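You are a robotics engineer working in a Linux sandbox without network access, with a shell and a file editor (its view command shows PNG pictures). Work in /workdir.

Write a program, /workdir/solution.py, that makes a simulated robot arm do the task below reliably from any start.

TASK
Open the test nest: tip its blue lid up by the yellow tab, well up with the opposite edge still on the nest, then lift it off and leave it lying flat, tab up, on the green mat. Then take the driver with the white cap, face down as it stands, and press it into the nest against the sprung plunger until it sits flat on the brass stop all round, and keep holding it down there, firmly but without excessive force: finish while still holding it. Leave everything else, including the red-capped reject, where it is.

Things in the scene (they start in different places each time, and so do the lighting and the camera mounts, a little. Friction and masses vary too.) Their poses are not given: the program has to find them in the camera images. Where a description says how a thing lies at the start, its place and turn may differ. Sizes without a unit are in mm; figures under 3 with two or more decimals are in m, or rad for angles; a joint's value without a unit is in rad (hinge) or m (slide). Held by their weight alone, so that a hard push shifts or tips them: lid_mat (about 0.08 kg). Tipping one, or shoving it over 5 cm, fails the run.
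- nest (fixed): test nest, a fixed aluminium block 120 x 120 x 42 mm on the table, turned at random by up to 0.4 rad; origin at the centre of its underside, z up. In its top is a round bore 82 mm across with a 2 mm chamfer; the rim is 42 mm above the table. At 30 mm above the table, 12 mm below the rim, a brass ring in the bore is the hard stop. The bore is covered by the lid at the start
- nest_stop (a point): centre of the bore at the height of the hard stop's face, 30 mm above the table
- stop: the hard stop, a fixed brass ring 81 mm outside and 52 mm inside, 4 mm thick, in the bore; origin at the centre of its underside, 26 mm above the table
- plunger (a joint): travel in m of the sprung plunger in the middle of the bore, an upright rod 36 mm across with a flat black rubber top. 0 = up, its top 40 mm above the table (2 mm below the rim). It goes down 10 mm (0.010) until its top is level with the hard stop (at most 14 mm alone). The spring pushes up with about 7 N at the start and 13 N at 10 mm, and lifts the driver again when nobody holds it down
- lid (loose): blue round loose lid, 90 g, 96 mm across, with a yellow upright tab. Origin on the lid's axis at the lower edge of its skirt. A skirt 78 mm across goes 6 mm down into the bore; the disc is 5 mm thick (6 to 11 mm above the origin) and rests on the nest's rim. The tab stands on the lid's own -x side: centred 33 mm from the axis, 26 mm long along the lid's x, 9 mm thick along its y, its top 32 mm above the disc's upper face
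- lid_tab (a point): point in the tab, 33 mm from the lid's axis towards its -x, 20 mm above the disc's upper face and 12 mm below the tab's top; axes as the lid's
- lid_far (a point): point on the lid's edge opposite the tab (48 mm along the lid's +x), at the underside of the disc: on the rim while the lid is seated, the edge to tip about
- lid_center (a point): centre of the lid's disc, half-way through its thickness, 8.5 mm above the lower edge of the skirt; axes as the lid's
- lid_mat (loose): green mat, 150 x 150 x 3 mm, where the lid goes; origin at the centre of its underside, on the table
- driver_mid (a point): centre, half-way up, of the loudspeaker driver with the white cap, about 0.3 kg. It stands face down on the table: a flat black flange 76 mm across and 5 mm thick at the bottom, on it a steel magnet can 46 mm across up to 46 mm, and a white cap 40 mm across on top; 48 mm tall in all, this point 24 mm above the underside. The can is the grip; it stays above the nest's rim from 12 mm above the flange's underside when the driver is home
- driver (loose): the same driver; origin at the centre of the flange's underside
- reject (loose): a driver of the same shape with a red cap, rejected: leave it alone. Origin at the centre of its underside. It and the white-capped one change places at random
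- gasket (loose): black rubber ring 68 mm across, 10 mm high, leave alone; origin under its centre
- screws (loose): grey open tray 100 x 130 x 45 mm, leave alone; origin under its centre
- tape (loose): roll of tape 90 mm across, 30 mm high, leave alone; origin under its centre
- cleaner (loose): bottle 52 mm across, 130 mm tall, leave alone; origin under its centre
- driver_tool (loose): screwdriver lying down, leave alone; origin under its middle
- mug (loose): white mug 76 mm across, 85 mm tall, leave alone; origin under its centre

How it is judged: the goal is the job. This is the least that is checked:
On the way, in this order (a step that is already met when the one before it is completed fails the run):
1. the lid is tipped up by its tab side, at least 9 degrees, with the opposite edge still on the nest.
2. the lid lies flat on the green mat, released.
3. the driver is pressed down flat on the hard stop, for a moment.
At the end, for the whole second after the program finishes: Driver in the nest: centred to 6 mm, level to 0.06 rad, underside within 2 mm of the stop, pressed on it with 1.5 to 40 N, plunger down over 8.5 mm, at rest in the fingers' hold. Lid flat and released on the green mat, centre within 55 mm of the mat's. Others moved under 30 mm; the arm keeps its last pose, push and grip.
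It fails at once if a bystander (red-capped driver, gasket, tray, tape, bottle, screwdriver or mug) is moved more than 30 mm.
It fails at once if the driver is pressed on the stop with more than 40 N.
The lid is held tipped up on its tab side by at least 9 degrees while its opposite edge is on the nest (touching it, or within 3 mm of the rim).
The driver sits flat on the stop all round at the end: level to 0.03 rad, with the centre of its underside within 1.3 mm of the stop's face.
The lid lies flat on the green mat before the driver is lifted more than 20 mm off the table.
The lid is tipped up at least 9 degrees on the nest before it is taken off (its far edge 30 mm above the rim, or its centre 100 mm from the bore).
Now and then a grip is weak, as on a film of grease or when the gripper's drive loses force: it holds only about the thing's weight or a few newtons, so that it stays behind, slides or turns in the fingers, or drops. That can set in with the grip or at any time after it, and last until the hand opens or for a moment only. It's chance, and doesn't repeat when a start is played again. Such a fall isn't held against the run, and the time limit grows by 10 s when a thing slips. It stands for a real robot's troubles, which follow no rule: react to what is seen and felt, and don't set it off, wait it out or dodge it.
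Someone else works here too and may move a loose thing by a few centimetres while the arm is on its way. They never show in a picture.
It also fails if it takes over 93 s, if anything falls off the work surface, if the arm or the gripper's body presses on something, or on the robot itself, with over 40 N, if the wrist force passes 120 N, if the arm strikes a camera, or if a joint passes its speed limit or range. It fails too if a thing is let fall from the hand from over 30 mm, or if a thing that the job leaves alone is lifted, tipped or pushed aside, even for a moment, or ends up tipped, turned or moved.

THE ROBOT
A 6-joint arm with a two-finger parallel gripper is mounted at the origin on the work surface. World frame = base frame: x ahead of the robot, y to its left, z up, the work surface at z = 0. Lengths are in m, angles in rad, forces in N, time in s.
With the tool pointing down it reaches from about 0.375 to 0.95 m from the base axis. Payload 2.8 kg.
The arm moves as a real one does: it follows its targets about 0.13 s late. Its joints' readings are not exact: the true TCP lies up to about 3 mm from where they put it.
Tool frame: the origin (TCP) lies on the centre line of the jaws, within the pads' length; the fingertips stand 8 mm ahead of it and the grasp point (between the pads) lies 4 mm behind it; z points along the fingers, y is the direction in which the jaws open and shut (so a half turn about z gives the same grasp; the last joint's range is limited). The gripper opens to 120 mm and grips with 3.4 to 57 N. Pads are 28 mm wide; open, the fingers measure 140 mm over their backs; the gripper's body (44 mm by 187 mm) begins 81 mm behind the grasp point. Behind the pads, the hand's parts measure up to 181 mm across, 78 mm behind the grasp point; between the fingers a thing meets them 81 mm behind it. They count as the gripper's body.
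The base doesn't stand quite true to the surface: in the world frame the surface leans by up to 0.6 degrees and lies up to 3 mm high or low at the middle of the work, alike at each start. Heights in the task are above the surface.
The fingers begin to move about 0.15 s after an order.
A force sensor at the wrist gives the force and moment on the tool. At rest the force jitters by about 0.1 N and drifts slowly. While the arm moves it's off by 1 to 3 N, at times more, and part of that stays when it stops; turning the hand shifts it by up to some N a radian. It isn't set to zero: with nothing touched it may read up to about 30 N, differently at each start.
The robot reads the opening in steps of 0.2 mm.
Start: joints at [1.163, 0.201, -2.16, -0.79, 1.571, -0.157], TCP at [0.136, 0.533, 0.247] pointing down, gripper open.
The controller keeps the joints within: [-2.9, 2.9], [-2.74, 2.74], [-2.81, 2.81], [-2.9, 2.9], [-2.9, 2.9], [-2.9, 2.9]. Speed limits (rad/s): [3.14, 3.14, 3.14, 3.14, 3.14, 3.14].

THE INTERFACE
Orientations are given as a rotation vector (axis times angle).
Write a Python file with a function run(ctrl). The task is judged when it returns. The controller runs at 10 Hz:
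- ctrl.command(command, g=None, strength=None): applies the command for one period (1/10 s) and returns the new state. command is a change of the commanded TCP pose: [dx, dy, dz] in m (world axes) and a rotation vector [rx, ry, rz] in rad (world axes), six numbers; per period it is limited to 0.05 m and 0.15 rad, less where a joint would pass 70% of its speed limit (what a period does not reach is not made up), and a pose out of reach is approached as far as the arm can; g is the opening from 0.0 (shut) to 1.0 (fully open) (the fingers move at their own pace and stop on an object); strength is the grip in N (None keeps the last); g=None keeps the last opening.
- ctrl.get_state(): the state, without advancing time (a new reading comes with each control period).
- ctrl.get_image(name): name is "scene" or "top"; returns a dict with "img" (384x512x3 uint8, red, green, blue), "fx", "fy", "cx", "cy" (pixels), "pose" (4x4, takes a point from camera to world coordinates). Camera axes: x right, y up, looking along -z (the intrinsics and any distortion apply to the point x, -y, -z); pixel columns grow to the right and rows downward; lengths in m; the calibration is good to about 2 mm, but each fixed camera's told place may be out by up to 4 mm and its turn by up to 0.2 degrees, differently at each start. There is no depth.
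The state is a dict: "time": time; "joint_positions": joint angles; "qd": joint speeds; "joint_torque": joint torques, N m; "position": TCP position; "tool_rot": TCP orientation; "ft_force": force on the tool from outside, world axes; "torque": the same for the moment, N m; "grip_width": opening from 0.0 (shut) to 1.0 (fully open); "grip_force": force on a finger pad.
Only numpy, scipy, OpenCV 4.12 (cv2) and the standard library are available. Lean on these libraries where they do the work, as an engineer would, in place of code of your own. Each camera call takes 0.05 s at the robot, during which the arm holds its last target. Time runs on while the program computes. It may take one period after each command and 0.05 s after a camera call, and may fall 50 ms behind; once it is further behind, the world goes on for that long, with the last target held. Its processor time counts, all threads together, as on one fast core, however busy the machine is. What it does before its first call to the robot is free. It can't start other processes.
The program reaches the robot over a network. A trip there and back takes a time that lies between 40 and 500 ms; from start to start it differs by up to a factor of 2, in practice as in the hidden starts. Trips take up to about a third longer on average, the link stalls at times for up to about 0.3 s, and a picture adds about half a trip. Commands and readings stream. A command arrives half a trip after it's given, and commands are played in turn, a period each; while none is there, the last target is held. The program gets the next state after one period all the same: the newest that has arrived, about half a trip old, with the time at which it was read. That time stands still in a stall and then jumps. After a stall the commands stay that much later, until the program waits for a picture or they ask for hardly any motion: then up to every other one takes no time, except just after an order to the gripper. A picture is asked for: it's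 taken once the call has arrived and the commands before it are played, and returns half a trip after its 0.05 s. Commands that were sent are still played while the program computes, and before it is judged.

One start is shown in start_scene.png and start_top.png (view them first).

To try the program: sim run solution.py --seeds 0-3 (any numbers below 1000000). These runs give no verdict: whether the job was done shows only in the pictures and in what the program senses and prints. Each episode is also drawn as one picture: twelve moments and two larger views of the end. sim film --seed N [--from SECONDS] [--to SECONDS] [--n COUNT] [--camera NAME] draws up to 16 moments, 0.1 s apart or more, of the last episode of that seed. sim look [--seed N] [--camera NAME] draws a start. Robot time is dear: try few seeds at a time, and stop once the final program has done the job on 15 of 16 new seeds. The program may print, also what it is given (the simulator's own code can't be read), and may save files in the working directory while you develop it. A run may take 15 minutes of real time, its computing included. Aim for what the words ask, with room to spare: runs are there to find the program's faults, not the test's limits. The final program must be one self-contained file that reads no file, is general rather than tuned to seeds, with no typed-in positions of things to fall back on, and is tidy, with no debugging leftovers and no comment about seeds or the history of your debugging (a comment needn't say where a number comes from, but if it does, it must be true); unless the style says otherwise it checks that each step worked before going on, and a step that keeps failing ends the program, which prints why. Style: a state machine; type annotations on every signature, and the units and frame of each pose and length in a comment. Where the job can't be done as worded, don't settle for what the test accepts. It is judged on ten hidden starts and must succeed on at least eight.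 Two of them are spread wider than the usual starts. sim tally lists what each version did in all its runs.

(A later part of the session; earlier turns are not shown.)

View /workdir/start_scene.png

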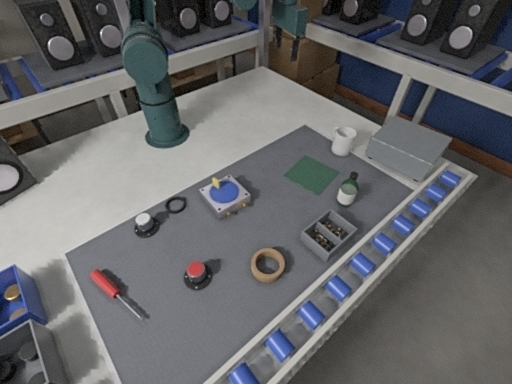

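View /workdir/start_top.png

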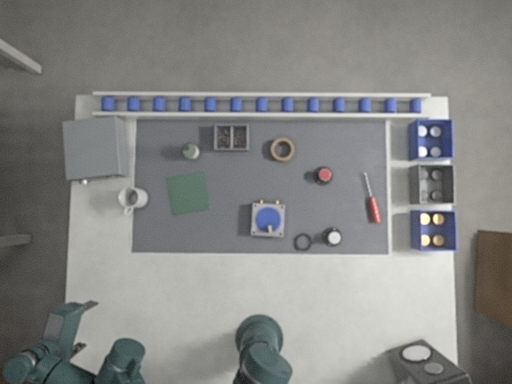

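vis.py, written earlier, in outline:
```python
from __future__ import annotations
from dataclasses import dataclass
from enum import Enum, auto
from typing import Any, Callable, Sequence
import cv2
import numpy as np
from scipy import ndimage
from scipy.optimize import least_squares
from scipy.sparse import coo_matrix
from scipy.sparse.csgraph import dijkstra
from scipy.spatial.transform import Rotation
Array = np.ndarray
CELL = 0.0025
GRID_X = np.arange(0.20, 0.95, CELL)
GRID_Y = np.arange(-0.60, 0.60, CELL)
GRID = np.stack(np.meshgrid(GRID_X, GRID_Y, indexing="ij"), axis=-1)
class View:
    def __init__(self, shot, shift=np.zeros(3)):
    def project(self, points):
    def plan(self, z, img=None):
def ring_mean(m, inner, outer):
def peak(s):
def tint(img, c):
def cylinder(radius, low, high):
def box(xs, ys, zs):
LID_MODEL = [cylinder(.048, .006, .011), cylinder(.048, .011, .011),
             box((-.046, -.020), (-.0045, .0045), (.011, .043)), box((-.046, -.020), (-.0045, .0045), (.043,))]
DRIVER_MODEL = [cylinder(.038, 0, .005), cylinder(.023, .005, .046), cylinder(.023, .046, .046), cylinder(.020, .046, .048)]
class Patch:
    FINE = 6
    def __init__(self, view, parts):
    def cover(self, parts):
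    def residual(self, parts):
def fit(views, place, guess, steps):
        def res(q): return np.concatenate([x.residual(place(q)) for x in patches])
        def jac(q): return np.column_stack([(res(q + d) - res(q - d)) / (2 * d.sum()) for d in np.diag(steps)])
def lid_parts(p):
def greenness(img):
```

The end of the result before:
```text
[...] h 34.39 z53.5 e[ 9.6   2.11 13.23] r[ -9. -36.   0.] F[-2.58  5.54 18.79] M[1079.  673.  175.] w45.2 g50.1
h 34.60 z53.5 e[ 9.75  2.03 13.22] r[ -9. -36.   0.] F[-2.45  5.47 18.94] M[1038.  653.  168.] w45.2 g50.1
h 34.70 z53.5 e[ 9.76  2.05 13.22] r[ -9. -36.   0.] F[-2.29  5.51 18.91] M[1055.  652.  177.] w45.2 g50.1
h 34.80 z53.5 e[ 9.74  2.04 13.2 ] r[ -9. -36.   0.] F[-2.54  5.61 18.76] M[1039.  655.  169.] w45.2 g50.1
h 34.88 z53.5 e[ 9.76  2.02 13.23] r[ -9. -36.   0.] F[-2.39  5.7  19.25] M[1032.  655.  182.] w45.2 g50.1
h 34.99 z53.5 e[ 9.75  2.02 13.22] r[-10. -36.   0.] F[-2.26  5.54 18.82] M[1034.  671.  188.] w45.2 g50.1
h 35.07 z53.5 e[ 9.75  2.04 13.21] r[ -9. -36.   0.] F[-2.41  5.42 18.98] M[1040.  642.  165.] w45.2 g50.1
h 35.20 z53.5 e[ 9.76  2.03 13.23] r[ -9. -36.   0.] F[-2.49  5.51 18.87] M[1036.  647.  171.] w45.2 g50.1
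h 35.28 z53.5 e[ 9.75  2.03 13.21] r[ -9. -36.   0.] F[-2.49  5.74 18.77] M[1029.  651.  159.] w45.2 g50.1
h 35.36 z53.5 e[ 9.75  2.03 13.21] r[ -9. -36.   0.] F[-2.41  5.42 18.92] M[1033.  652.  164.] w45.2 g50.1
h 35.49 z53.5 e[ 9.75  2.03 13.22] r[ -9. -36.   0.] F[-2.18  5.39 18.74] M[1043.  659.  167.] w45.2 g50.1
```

```bash
cd /workdir; cat > v.py <<'E'
import vis
from vis import *
import pickle
vis.GRID_Y=np.arange(-.8,.8,CELL)
d=pickle.load(open('data/15.pkl','rb'))
V=[View(d[n][0]) for n in('top','scene')]
R=[]
for z in(.0,.05,.075,.1,.125,.15):
    a,b=[v.plan(z).mean(-1) for v in V]
    e=[np.clip(ndimage.gaussian_gradient_magnitude(x,1)*30,0,255) for x in(a,b)]
    R.append(np.dstack([e[0],e[1],e[1]]) if z else V[0].plan(0))
cv2.imwrite('a.png',np.vstack([np.hstack(R[i:i+2]) for i in(0,2,4)])[...,::-1].astype(np.uint8))
E
python3 v.py
```

View /workdir/a.png

View /workdir/pics/film_17_0.png

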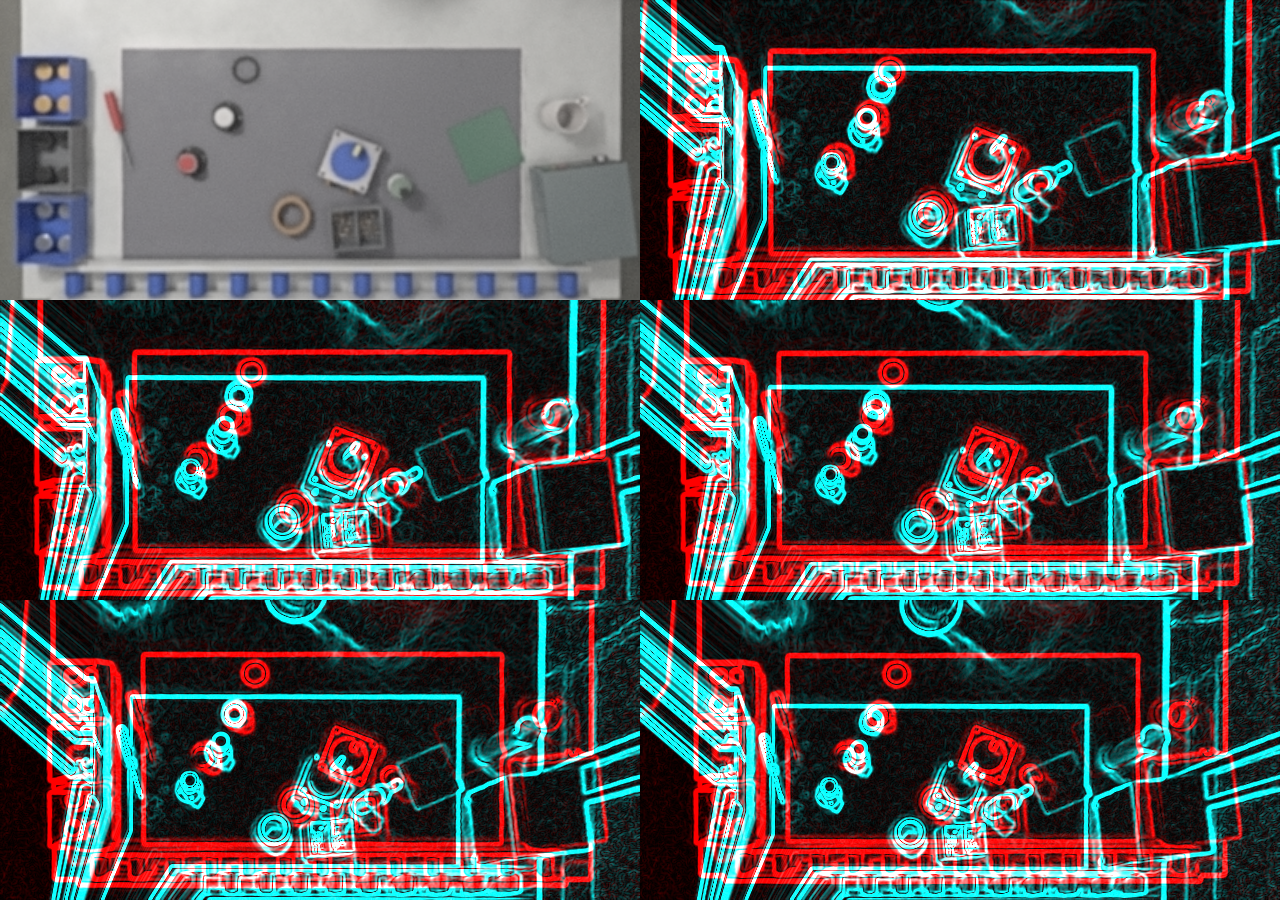

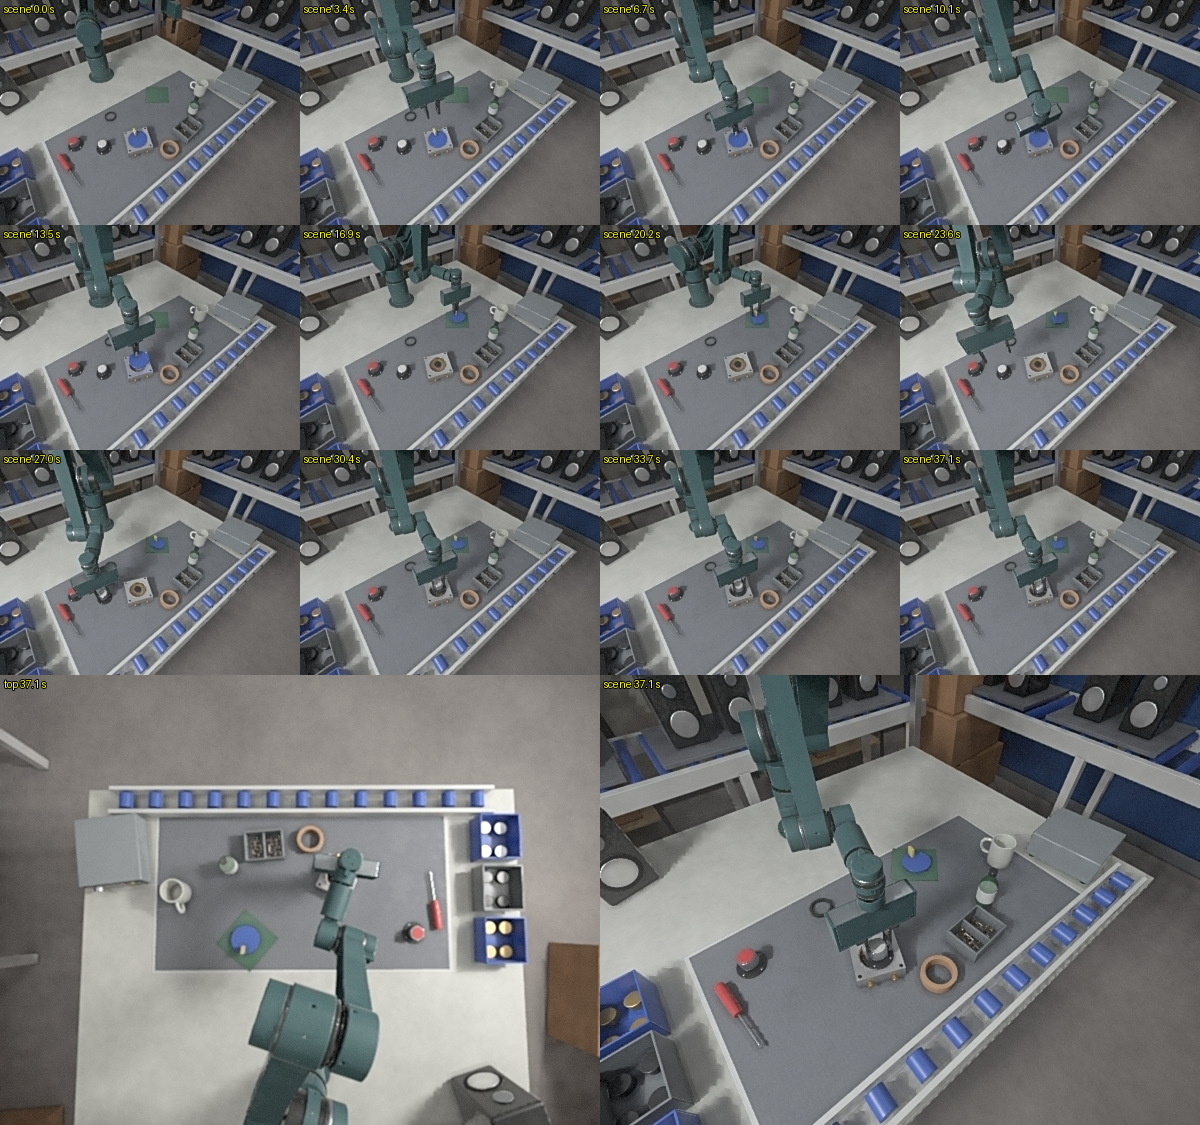

